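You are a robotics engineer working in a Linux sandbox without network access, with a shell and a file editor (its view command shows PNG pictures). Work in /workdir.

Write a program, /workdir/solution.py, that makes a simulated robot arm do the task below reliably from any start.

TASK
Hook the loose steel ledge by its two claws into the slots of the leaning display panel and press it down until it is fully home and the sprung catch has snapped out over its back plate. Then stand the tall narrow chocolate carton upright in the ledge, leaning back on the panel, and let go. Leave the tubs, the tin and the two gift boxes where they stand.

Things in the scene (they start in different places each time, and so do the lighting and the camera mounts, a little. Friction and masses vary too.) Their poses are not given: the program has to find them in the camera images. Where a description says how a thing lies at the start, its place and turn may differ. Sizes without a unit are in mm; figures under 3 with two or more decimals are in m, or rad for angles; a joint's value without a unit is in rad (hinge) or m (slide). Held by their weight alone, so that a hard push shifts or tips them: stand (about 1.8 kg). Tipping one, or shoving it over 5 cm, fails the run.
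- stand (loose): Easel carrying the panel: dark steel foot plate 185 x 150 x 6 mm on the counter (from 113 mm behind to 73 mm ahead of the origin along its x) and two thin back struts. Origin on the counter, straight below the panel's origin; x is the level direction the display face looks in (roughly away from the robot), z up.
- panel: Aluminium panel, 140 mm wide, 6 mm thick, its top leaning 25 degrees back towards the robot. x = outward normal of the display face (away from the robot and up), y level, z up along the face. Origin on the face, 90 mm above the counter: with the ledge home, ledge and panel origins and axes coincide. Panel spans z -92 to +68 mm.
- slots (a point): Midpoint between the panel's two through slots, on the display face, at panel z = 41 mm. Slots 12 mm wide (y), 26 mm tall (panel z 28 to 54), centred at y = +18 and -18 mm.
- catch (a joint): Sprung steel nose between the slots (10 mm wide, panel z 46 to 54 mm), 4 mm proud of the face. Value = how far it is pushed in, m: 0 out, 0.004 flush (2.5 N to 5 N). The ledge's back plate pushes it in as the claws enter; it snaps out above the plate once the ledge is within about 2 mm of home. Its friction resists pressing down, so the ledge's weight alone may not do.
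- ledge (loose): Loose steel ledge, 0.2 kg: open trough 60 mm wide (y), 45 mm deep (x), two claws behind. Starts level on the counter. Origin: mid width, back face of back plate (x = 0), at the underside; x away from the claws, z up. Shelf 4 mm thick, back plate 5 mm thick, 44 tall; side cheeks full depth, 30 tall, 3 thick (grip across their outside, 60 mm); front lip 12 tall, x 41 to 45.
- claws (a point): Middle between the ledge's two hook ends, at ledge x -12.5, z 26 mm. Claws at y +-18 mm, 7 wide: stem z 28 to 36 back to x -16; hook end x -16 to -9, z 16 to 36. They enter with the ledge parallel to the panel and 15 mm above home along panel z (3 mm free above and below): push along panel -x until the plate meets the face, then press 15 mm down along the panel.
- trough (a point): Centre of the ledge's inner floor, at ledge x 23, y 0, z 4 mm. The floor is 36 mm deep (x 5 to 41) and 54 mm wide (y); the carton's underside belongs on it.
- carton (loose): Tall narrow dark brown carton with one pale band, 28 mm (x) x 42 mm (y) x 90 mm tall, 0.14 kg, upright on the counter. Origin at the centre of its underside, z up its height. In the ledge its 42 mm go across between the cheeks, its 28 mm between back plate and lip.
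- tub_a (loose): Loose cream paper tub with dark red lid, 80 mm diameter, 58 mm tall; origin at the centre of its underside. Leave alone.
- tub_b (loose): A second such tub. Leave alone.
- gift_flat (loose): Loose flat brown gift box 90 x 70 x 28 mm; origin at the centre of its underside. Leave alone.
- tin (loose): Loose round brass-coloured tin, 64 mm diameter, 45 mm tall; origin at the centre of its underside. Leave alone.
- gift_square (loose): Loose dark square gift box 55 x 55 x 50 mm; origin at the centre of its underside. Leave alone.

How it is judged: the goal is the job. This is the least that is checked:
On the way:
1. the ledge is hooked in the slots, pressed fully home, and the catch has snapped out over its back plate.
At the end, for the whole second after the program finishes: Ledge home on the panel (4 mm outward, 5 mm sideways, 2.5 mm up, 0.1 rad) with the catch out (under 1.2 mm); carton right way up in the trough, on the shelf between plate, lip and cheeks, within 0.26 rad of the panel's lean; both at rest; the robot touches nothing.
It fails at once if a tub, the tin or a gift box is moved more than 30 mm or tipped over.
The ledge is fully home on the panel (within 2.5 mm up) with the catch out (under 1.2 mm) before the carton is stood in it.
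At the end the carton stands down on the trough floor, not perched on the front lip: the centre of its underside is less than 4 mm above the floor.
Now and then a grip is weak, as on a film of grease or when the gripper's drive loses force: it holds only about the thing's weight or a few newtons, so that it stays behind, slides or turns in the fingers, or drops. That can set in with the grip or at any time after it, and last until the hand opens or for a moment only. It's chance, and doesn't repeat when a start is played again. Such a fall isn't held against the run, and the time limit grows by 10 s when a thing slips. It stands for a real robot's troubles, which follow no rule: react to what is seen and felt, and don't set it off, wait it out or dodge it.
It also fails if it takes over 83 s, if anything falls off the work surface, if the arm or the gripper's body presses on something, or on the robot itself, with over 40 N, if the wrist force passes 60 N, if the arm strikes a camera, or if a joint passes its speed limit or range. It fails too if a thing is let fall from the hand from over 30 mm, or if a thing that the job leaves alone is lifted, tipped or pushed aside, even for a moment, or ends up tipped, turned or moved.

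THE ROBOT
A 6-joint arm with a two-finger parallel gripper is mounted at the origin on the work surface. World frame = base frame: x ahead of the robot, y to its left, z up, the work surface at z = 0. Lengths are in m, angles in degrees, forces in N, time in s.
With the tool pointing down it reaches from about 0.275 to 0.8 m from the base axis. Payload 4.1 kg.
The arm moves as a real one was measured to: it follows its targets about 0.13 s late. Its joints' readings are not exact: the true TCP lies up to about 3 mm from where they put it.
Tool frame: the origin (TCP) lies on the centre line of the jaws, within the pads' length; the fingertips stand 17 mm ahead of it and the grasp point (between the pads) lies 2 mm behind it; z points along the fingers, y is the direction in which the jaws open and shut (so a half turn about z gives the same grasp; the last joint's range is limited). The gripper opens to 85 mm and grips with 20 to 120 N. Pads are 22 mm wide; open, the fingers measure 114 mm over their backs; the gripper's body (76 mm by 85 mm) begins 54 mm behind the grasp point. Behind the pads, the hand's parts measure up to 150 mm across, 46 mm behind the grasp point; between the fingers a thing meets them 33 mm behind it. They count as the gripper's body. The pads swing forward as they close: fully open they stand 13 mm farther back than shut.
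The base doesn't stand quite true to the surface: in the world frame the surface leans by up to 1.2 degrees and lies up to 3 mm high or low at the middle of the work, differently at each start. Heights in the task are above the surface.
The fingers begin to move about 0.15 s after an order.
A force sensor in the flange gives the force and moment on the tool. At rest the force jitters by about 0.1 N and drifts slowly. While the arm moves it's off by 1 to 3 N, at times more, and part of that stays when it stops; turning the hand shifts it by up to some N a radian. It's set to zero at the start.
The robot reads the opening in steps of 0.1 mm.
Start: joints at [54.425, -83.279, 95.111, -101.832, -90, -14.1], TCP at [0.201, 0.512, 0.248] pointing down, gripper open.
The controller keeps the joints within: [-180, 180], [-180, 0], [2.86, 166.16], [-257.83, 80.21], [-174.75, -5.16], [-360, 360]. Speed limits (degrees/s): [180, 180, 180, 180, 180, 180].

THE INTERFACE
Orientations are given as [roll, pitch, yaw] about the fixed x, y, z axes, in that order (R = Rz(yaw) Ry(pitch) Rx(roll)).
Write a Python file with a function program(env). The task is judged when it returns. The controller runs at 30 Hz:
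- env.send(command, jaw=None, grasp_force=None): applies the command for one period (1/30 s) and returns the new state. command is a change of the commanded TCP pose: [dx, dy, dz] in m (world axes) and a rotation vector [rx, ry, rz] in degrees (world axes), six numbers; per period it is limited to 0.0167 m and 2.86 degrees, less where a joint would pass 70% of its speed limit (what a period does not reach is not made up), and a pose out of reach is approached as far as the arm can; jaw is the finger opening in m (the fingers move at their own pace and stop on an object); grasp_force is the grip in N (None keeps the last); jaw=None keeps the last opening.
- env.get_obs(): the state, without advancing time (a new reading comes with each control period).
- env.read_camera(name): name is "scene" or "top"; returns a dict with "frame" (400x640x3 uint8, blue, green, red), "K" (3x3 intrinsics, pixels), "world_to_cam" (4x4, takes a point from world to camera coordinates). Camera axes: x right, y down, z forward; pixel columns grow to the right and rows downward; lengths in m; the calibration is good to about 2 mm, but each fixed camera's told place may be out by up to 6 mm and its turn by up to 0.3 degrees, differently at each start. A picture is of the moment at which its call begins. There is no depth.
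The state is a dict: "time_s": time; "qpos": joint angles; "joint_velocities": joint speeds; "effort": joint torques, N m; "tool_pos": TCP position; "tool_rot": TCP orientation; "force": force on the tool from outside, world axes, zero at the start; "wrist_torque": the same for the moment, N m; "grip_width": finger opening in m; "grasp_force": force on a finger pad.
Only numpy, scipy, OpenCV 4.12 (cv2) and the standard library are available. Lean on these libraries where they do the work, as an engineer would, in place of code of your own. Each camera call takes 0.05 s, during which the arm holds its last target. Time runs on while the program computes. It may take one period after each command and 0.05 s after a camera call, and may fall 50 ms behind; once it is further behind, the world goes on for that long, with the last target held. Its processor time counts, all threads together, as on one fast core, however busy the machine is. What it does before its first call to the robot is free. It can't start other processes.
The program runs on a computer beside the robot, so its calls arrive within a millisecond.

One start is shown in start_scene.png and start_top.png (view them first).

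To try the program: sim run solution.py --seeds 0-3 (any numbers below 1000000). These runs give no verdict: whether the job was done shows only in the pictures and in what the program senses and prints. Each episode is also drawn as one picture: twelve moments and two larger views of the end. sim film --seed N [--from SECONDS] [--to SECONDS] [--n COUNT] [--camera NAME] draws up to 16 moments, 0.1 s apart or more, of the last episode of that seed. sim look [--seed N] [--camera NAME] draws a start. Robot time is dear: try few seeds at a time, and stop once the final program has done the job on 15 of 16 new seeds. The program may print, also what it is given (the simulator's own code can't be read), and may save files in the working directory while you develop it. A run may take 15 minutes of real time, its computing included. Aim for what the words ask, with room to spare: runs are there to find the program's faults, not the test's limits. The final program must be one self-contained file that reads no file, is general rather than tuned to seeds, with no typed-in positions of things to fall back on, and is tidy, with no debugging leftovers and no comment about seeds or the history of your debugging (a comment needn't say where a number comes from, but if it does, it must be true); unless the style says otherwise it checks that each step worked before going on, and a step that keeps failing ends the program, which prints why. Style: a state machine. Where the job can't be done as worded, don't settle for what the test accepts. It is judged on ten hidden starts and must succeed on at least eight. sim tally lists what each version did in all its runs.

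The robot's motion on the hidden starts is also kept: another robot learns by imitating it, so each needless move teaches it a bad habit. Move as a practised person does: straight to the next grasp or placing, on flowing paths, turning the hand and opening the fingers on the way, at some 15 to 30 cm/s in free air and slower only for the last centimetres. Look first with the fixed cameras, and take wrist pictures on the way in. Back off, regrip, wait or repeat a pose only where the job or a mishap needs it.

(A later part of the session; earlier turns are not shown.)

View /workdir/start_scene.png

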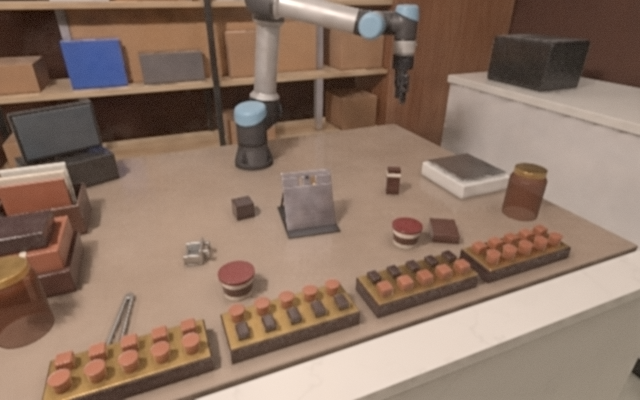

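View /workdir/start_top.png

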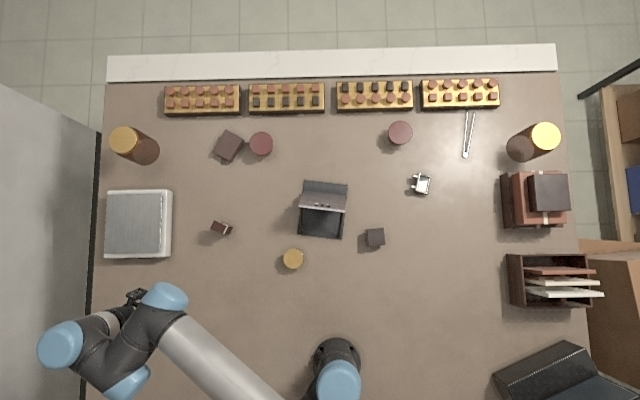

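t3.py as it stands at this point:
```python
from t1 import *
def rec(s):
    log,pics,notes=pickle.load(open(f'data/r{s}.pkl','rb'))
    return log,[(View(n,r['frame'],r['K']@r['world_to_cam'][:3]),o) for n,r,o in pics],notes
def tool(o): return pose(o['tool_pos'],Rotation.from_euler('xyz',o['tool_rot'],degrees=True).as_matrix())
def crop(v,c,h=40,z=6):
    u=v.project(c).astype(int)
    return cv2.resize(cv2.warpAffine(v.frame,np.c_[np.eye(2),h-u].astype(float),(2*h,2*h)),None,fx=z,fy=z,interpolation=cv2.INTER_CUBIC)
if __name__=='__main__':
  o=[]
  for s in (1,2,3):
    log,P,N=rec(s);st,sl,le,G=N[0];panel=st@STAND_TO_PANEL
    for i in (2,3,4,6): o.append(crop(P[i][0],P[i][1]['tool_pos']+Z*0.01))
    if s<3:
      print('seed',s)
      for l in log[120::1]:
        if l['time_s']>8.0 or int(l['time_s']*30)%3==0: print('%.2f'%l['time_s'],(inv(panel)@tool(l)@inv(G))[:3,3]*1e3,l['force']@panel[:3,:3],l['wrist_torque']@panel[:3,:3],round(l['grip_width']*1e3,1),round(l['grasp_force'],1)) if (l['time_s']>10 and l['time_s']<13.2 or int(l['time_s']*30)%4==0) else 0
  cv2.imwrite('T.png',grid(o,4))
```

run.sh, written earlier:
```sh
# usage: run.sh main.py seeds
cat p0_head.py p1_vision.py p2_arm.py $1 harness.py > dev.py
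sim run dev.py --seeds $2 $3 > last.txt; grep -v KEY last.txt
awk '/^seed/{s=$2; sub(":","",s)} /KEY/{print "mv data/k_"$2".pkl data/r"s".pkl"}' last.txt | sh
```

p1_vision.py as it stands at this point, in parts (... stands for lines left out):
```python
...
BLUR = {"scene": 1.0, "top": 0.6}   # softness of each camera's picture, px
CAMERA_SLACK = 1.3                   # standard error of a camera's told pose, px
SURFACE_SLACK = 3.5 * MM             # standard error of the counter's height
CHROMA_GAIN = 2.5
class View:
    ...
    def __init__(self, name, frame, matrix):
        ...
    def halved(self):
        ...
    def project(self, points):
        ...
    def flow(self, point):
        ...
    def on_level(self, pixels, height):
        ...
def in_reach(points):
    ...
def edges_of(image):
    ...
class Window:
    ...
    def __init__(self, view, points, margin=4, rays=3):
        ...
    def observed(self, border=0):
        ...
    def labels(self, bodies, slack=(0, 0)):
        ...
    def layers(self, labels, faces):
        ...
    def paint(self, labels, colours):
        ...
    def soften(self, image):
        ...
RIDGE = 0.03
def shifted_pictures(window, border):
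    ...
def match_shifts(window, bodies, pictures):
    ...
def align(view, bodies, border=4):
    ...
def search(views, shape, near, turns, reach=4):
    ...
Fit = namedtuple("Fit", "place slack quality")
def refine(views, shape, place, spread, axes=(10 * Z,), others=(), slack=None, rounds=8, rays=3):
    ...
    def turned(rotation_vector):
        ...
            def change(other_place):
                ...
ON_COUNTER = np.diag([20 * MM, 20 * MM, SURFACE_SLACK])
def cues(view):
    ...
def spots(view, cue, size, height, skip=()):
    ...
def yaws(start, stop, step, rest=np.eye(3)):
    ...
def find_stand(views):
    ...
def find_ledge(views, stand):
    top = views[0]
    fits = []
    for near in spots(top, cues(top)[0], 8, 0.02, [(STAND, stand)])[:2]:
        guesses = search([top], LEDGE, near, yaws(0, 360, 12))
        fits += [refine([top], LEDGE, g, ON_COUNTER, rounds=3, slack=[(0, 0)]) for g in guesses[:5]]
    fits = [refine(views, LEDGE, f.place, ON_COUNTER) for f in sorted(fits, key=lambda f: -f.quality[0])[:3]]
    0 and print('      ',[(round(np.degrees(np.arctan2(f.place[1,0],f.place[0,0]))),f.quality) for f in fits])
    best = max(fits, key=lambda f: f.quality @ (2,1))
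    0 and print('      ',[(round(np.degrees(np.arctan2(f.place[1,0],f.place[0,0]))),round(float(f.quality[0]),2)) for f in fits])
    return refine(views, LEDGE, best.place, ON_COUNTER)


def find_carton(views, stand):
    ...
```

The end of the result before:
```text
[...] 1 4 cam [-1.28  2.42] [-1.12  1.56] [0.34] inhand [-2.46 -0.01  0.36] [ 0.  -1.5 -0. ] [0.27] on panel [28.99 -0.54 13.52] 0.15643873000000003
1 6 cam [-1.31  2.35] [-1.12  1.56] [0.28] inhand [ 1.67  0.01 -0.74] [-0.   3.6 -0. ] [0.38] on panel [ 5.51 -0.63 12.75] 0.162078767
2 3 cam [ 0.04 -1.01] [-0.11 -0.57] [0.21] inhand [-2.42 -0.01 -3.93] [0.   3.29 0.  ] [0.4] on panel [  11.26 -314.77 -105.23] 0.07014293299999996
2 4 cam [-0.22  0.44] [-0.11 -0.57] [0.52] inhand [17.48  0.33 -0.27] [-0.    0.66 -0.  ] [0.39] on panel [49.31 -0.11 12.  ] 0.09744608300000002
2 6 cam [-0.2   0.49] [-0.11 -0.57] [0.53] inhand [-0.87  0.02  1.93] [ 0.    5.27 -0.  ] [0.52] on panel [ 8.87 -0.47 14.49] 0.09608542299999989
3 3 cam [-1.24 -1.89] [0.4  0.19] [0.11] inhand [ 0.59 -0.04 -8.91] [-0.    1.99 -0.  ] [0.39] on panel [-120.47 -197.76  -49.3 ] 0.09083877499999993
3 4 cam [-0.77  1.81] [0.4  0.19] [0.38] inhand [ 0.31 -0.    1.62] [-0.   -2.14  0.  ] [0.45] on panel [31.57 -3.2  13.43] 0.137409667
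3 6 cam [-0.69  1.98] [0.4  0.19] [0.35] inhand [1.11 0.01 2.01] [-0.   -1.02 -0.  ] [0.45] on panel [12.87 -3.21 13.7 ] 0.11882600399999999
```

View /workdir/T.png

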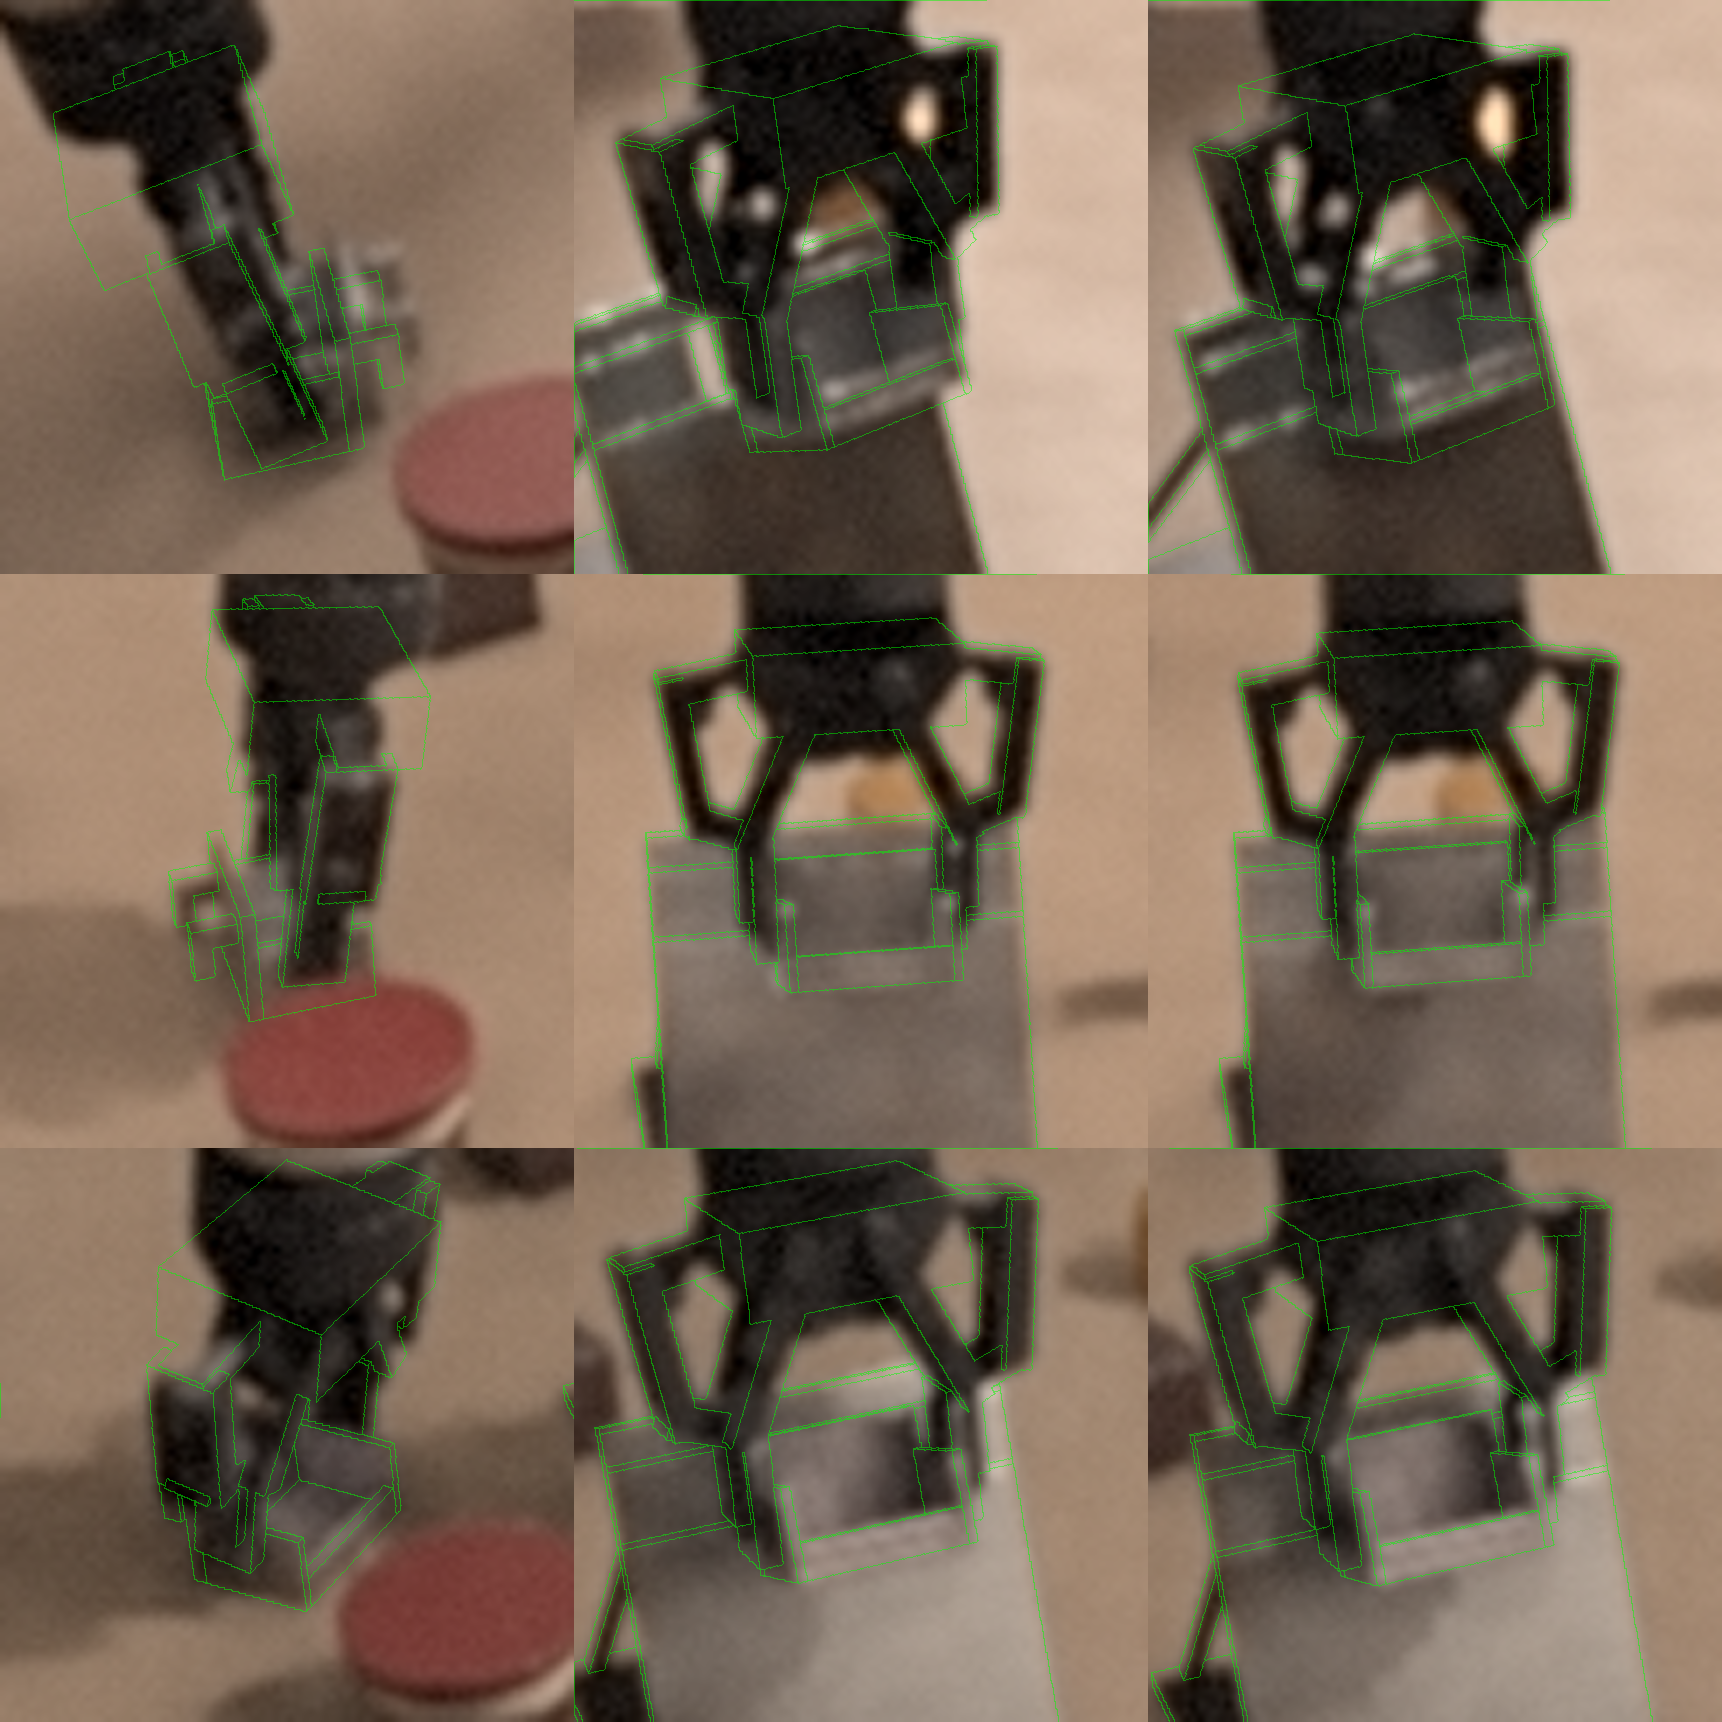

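```bash
cd /workdir; cat > x2.py <<'E'
def feel(arm,d,dist,speed,stop):
    for i in range(int(dist/speed/PERIOD)):
        arm.step(moved(arm.target,d*speed*PERIOD))
        if stop():
            t=arm.tool;arm.step(pose(t[:3,3],arm.target[:3,:3]));return t
    return None
def program(env):
    np.set_printoptions(precision=2,suppress=True,linewidth=200)
    arm=Arm(env);V=[arm.view('top'),arm.view('scene')]
    st=find_stand(V);le=find_ledge(V,st.place);ca=find_carton(V,st.place)
    panel=st.place@STAND_TO_PANEL
    G=pose((23*MM,0,22*MM),turn(Y,12)@turn(X,180))
    near=lambda p,G:min([G,G@pose(rotation=turn(Z,180))],key=lambda g:np.linalg.norm(rotation_between(arm.target,p@g)))
    G=near(le.place,G);N=REC[0].notes
    N.append((st.place,st.slack,le.place,G))
    g=le.place@G
    arm.jaw=0.082;arm.grip=60
    arm.glide([g[:3,3]+Z*0.17],g,(0,0.1),rounding=0.035)
    arm.hold(3);arm.jaw=0.04;arm.hold(14)
    arm.view('scene')
    goal=panel@shift(40,0,78)@G
    a=g[:3,3].copy();a[2]=0.215
    arm.glide([a],goal,(0.05,0.0))
    arm.hold(5);v=arm.view('scene')
    if arm.state['grip_width']<0.05: print('lost');return
    T=arm.tool;H=hand_shape(0.06);T0=moved(T,np.linalg.pinv(v.flow(T[:3,3]))@align(v,[(H,T)]))
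    h=refine([v],H,T0,np.eye(3)*0.01,np.zeros((0,3)),others=[(LEDGE,T0@inv(G))],slack=[(0,0)])
    ds=st.slack[1]-(v.project(h.place[:3,3])-v.project(T[:3,3]))
    dy=ds[0]/(v.flow(panel[:3,3])@panel[:3,1])[0]
    print('dy',dy*1e3,ds)
    arm.glide([(panel@shift(38,0,20)@G)[:3,3]],panel@shift(26,dy*1e3,15)@G,rounding=0.006)
    arm.hold(6);arm.view('scene')
    R=panel[:3,:3];f0=arm.force;F=lambda:(arm.force-f0)@R
    P=lambda t:(inv(panel)@t@inv(G))[:3,3]*1e3
    for oy,oz in((0,0),(0,4),(0,-4),(3.5,0),(-3.5,0),(3.5,4),(-3.5,4),(3.5,-4),(-3.5,-4),(7,0),(-7,0)):
        if oy or oz: arm.glide([],panel@shift(x+2.5,dy*1e3+oy,15+oz)@G)
        t=feel(arm,-R[:,0],0.04,0.013,lambda:F()[0]>1.5)
        if t is None: print('nothing');return
        x=P(t)[0]
        u=feel(arm,-R[:,0],0.0055,0.007,lambda:F()[0]>6.3)
        x2=P(arm.tool if u is None else u)[0]
        print(oy,oz,'contact',x,x2,F())
        if x-x2>2.2:break
    else:return
    e=P(arm.tool);arm.glide([],panel@shift(x2+0.9,*e[1:])@G)
    t=feel(arm,-R[:,2],0.023,0.015,lambda:F()[2]>9)
    if t is None: print('no stop');return
    hm=P(t);arm.glide([],panel@shift(hm[0],hm[1],hm[2]+1.2)@G);arm.hold(5)
    f0=arm.force
    a=feel(arm,R[:,1],0.008,0.006,lambda:F()[1]<-2);b=feel(arm,-R[:,1],0.008,0.006,lambda:F()[1]>2)
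    print('home',hm,P(a),P(b));hm[1]=(P(a)[1]+P(b)[1])/2;hm[0]=x2
    N.append(hm)
    arm.glide([],panel@shift(*hm)@G);arm.hold(4);arm.view('scene')
    arm.jaw=0.075;arm.hold(9)
    C=near(ca.place,pose((0,0,74*MM),turn(X,180)));g=ca.place@C;N.append((ca.place,C))
    a=arm.target[:3,3]-arm.target[:3,2]*0.11;b=g[:3,3].copy();b[2]=0.2
    arm.glide([a,b],g,(0.05,0.06));arm.hold(3);arm.jaw=0.02;arm.grip=40;arm.hold(16);arm.view('scene')
    home=panel@shift(*hm)
    if (g@inv(C))[:3,0]@home[:3,0]<0: C=pose(rotation=turn(Z,180))@C
    b[2]=0.26
    arm.glide([b],home@shift(51,0,55)@C,(0.05,0));arm.hold(5);arm.view('scene')
    print('w',arm.state['grip_width'])
    arm.glide([],home@shift(29,0,24)@C);arm.hold(5);f0=arm.force
    t=feel(arm,-R[:,0],0.025,0.015,lambda:F()[0]>1.5);print('back',(inv(home)@t@inv(C))[:3,3]*1e3)
    arm.step(moved(arm.target,R[:,0]*0.001))
    t=feel(arm,-R[:,2],0.035,0.02,lambda:F()[2]>2.5);print('floor',(inv(home)@t@inv(C))[:3,3]*1e3)
    arm.hold(2);arm.jaw=0.065;arm.hold(9);arm.glide([],moved(arm.target,-arm.target[:3,2]*0.07));arm.hold(5);arm.view('scene')
E
sed -i 's/^    return refine(views, LEDGE, best.place, ON_COUNTER)/    return best/' p1_vision.py
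time sh run.sh x2.py 0-7
```

```text
seed 0: ran (24.87 s, 0.46 s of it while the program computed)
  peaks (forces smoothed over 0.04 s; joint_speed as a share of its limit): {'wrist_N': 21.32, 'joint_speed': 0.48}
  printed:
    dy 1.6279825200910967 [0.58 0.23]
    0 0 contact 0.9799013644524769 -2.451133372444968 [ 8.46  1.71 -5.16]
    home [-1.77  1.55  1.73] [-2.    3.42  2.81] [-2.11 -1.77  2.73]
    w 0.041884
    back [21.72  0.01 23.96]
    floor [22.58 -0.02  2.19]
seed 1: ran (9.15 s, 0.42 s of it while the program computed)
  peaks (forces smoothed over 0.04 s; joint_speed as a share of its limit): {'wrist_N': 11.23, 'joint_speed': 0.36}
  printed:
    lost
seed 2: ran (25.97 s, 0.48 s of it while the program computed)
  peaks (forces smoothed over 0.04 s; joint_speed as a share of its limit): {'wrist_N': 15.3, 'joint_speed': 0.54}
  printed:
    dy 0.39010734336023645 [ 0.15 -1.47]
    0 0 contact 10.073298503660222 9.860660782308232 [ 8.23  0.25 -1.83]
    0 4 contact -2.060593018018468 -5.73121079337572 [ 9.02  0.43 -4.1 ]
    home [-5.05  0.36  5.08] [-5.28  2.48  6.13] [-5.5  -2.74  5.97]
    w 0.041588
    back [25.5  -0.   23.83]
    floor [26.38  0.01  1.36]
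seed 3: ran (26.82 s, 0.54 s of it while the program computed)
  peaks (forces smoothed over 0.04 s; joint_speed as a share of its limit): {'wrist_N': 19.07, 'joint_speed': 0.32}
  printed:
    dy 3.5920501068614312 [ 1.43 -0.89]
    0 0 contact 0.954834340944656 -2.8242187067441042 [ 8.4  -1.21 -5.42]
    home [-2.08  3.68  2.21] [-2.27  7.09  3.28] [-2.47  1.86  3.08]
    w 0.042623999999999995
    back [17.55  0.05 23.82]
    floor [18.41  0.07  1.34]
seed 4: ran (8.79 s, 0.36 s of it while the program computed)
  peaks (forces smoothed over 0.04 s; joint_speed as a share of its limit): {'wrist_N': 12.7, 'joint_speed': 0.38}
  printed:
    lost
seed 5: ran (24.68 s, 0.33 s of it while the program computed)
  peaks (forces smoothed over 0.04 s; joint_speed as a share of its limit): {'wrist_N': 19.95, 'joint_speed': 0.45}
  printed:
    dy 3.12924892663425 [ 1.19 -0.54]
    0 0 contact 1.3371530461439851 -2.452475538418625 [ 8.6   1.1  -3.21]
    home [-1.76  3.09 -2.88] [-1.97  6.73 -1.82] [-2.18  1.53 -1.97]
    w 0.04144
    back [25.37 -0.04 24.04]
    floor [26.36 -0.01  8.37]
seed 6: ran (22.73 s, 0.35 s of it while the program computed)
  peaks (forces smoothed over 0.04 s; joint_speed as a share of its limit): {'wrist_N': 17.29, 'joint_speed': 0.58}
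  printed:
    dy 3.4224354588692236 [ 1.24 -1.7 ]
    0 0 contact 6.573429674221219 3.091750638165032 [ 8.75 -0.11 -4.08]
    home [ 3.79  3.5  -1.38] [ 3.58  5.92 -0.28] [ 3.38  0.72 -0.41]
    w 0.042476
    back [26.93  0.04 23.85]
    floor [27.75  0.07  8.04]
seed 7: ran (24.57 s, 0.42 s of it while the program computed)
  peaks (forces smoothed over 0.04 s; joint_speed as a share of its limit): {'wrist_N': 22.8, 'joint_speed': 0.33}
  printed:
    dy 1.3534966818421206 [ 0.48 -0.03]
    0 0 contact 3.108768683685037 -0.4798772615497472 [ 7.45  0.68 -3.48]
    home [0.17 1.32 2.19] [-0.07  3.33  3.27] [-0.27 -1.85  3.15]
    w 0.041735999999999995
    back [23.1  -0.01 23.92]
    floor [23.98  0.   -1.17]
seed 0 drawn, picture: /workdir/pics/film_47_0.png
seed 1 drawn, picture: /workdir/pics/film_47_1.png
seed 2 drawn, picture: /workdir/pics/film_47_2.png
seed 3 drawn, picture: /workdir/pics/film_47_3.png
seed 4 drawn, picture: /workdir/pics/film_47_4.png
seed 5 drawn, picture: /workdir/pics/film_47_5.png
seed 6 drawn, picture: /workdir/pics/film_47_6.png
seed 7 drawn, picture: /workdir/pics/film_47_7.png
8 run

real	0m43.905s
user	0m0.050s
sys	0m0.018s
```

View /workdir/pics/film_47_1.png

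View /workdir/pics/film_47_4.png

```bash
cd /workdir; mkdir -p gt; cp data/r*.pkl gt/; cat > t5.py <<'E'
from t3 import *
for s in (1,4):
    log,P,N=rec(s);print(s)
    for l in log[-125:]:
        if l['grip_width']<0.08 and l['grip_width']>0.0405:print('%.2f'%l['time_s'],l['tool_pos']*1e3,l['force'],l['wrist_torque'],round(l['grip_width']*1e3,1),round(l['grasp_force'],1))
o=[]
for s in (0,2,3,5,6,7):
    log,P,N=rec(s)
    for i in (3,4,5,7,8): o.append(crop(P[i][0],P[i][1]['tool_pos']-Z*(0.08 if i==8 else 0),45,4))
cv2.imwrite('T.png',grid(o,5))
E
python3 t5.py
```

View /workdir/T.png

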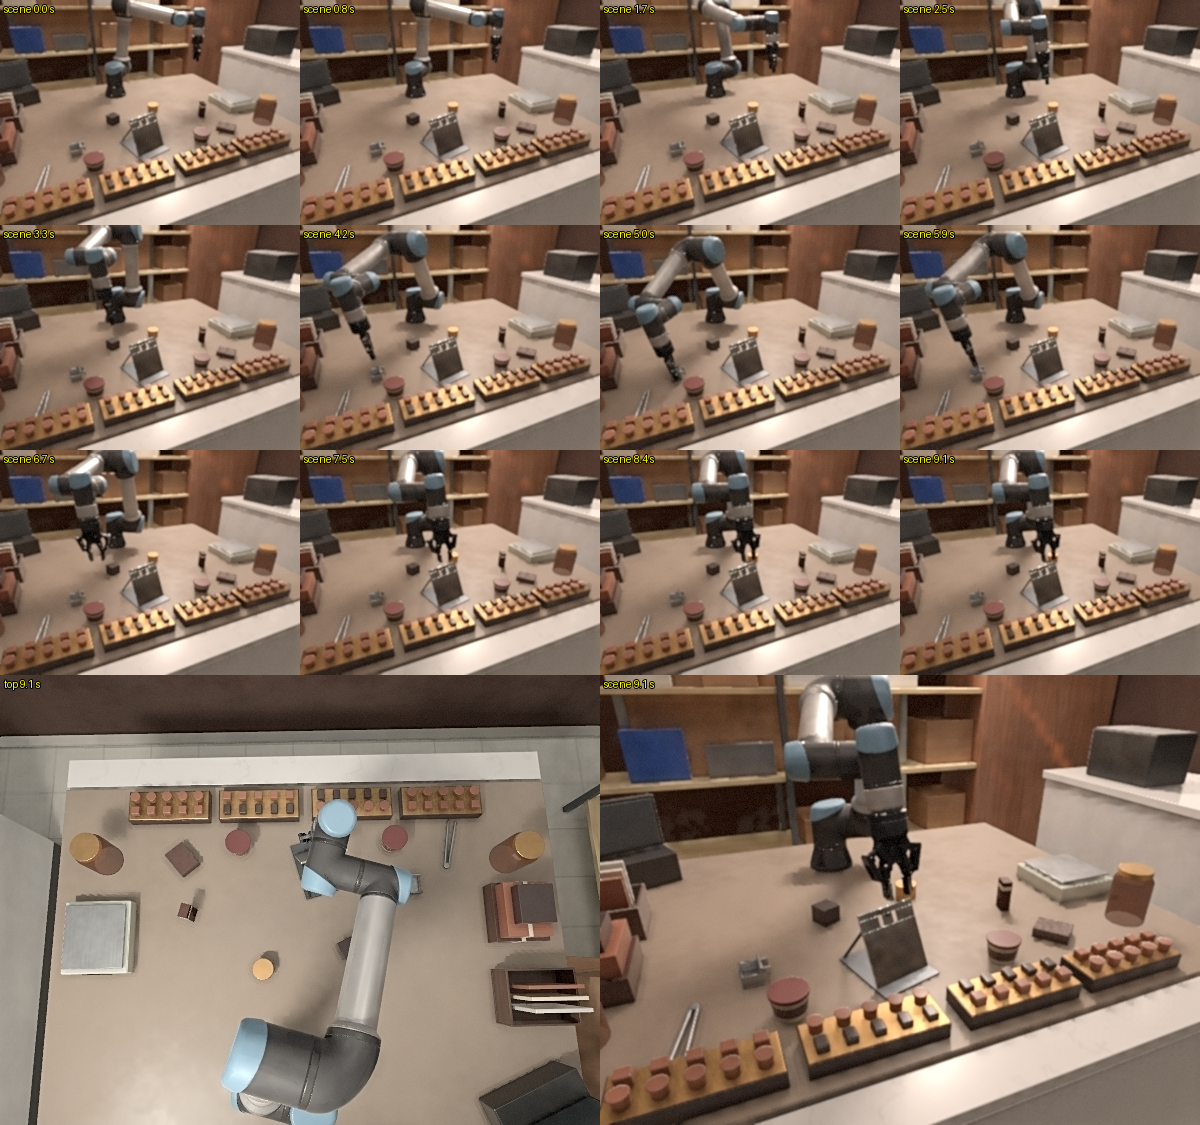

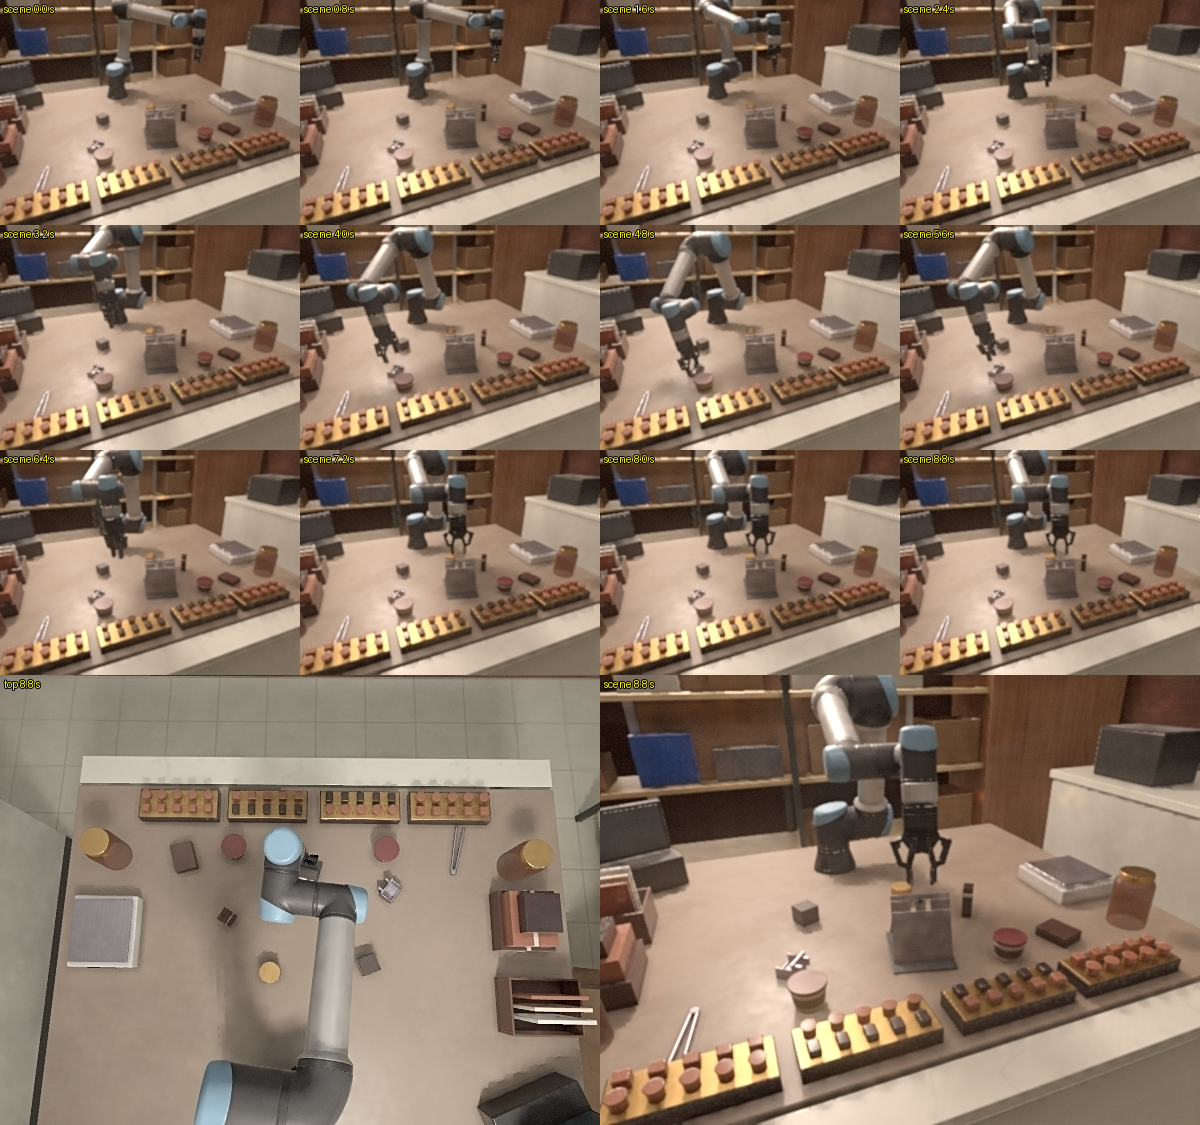

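```text
1
5.05 [ 599.67 -331.95   17.54] [1.17 0.57 0.23] [-0.34 -0.01 -0.01] 76.4 0.0
5.08 [ 599.67 -331.96   17.53] [1.15 0.95 0.19] [-0.34 -0.01 -0.02] 71.9 0.0
5.12 [ 599.68 -331.95   17.52] [1.55 0.61 0.41] [-0.34 -0.01 -0.01] 67.2 0.0
5.15 [ 599.87 -332.     17.64] [3.1  1.01 2.4 ] [-0.25 -0.55 -0.11] 62.5 1.2
5.18 [ 600.02 -332.14   17.99] [0.15 0.16 3.56] [-0.56 -0.   -0.  ] 58.9 65.8
5.22 [ 600.01 -332.22   18.13] [2.69 0.75 4.89] [-0.17 -0.21 -0.09] 58.9 66.0
5.25 [ 600.01 -332.23   18.13] [2.16 0.58 4.89] [-0.22 -0.13 -0.06] 58.9 66.1
5.28 [ 600.01 -332.23   18.13] [2.39 0.76 5.36] [-0.23 -0.12 -0.06] 58.9 66.1
5.32 [ 600.01 -332.23   18.13] [2.61 0.44 5.95] [-0.23 -0.12 -0.06] 58.9 66.1
5.40 [ 599.89 -332.22   18.08] [1.26 0.49 5.83] [-0.21  0.24  0.05] 58.9 66.5
5.43 [ 599.83 -332.18   18.14] [1.02 0.79 0.12] [-0.39  0.14  0.03] 59.5 31.8
5.47 [ 599.72 -332.05   18.3 ] [ 1.62  0.91 -1.38] [-0.47 -0.15 -0.05] 59.8 13.3
5.50 [ 599.63 -331.92   18.95] [ 2.    0.57 -1.85] [-0.4  -0.21 -0.06] 59.9 8.0
5.53 [ 599.59 -331.84   20.29] [ 3.    1.46 -1.46] [-0.39 -0.21 -0.07] 59.9 6.9
5.57 [ 599.58 -331.8    22.33] [ 3.94  1.7  -1.3 ] [-0.39 -0.23 -0.08] 59.9 6.5
5.60 [ 599.57 -331.79   25.11] [ 1.31  2.33 -2.96] [-0.38 -0.23 -0.05] 59.9 5.9
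5.63 [ 599.59 -331.78   28.65] [ 3.15  1.83 -1.9 ] [-0.38 -0.28 -0.06] 59.9 5.1
5.67 [ 599.61 -331.79   32.94] [ 2.69  0.19 -2.42] [-0.39 -0.26 -0.08] 59.9 4.3
5.70 [ 599.64 -331.79   37.98] [ 1.52  0.21 -2.89] [-0.38 -0.27 -0.08] 59.9 2.8
5.73 [ 599.62 -331.83   43.79] [-1.64  2.57 -1.51] [-0.41  0.47  0.08] 58.5 0.6
5.77 [ 599.59 -331.89   50.35] [ 1.08  1.54 -2.3 ] [-0.39 -0.03 -0.01] 53.6 0.0
5.80 [ 599.62 -331.95   57.68] [ 1.87  0.93 -2.68] [-0.4   0.   -0.02] 48.5 0.0
5.83 [ 599.65 -332.02   65.75] [ 1.8   1.25 -1.28] [-0.38 -0.01 -0.03] 43.4 0.0
4
4.72 [ 588.1  -249.84   23.94] [ 0.24  1.06 -0.16] [-0.23  0.2   0.01] 76.4 0.0
4.76 [ 588.1  -249.85   23.92] [0.58 1.2  0.09] [-0.24  0.2   0.01] 71.9 0.0
4.79 [ 588.25 -249.99   24.04] [ 2.43 -1.56  2.62] [-0.59 -0.37 -0.15] 67.2 1.1
4.83 [ 588.37 -250.1    24.2 ] [ 2.62 -1.09  2.23] [-0.63 -0.42 -0.15] 62.5 1.3
4.86 [ 588.42 -250.19   24.42] [-1.04  0.75  4.12] [-0.34  0.35  0.01] 58.9 66.6
4.89 [ 588.48 -250.24   24.57] [ 0.91 -0.75  5.76] [-0.44 -0.08 -0.09] 58.9 66.8
4.92 [ 588.49 -250.24   24.57] [ 0.95 -0.7   6.04] [-0.28  0.01 -0.05] 58.9 66.9
4.96 [ 588.48 -250.24   24.56] [ 0.89 -0.12  6.25] [-0.27  0.   -0.05] 58.9 66.9
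4.99 [ 588.48 -250.24   24.57] [ 1.01 -0.28  6.17] [-0.27  0.01 -0.04] 58.9 66.9
5.08 [ 588.48 -250.23   24.55] [ 1.25 -0.5   5.51] [-0.28 -0.04 -0.12] 58.9 66.9
5.11 [ 588.41 -250.17   24.59] [ 0.74  1.   -0.96] [-0.32  0.   -0.05] 59.5 31.4
5.14 [ 588.22 -249.98   24.71] [ 0.89  1.33 -2.22] [-0.32  0.12 -0.03] 59.8 12.0
5.17 [ 588.06 -249.85   25.35] [ 1.02  1.01 -1.61] [-0.36  0.09 -0.04] 59.9 5.9
5.21 [ 588.01 -249.81   26.7 ] [ 1.74  0.42 -2.03] [-0.38  0.04 -0.05] 59.9 4.8
5.24 [ 587.99 -249.78   28.77] [ 1.48  0.38 -2.98] [-0.4   0.08 -0.06] 59.9 4.5
5.28 [ 587.99 -249.79   31.57] [ 0.98 -0.12 -1.26] [-0.43  0.04 -0.06] 59.9 4.1
5.31 [ 587.99 -249.79   35.11] [ 0.97  0.51 -2.2 ] [-0.41  0.04 -0.06] 59.9 3.6
5.34 [ 588.01 -249.8    39.4 ] [-0.25 -0.38 -2.51] [-0.41  0.04 -0.06] 59.9 2.8
5.38 [ 588.03 -249.79   44.45] [-1.19  1.83 -1.12] [-0.28  0.16 -0.01] 59.9 1.4
5.41 [ 588.02 -249.8    50.24] [-0.02  0.76 -2.7 ] [-0.26  0.21  0.01] 57.0 0.0
5.44 [ 588.02 -249.83   56.81] [-1.3   0.87 -2.53] [-0.26  0.22  0.01] 52.1 0.0
5.47 [ 588.04 -249.87   64.15] [ 0.68 -0.51 -3.75] [-0.28  0.21  0.01] 46.9 0.0
5.51 [ 588.09 -249.95   72.22] [ 0.29  1.22 -2.27] [-0.29  0.22  0.  ] 41.9 0.0
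```

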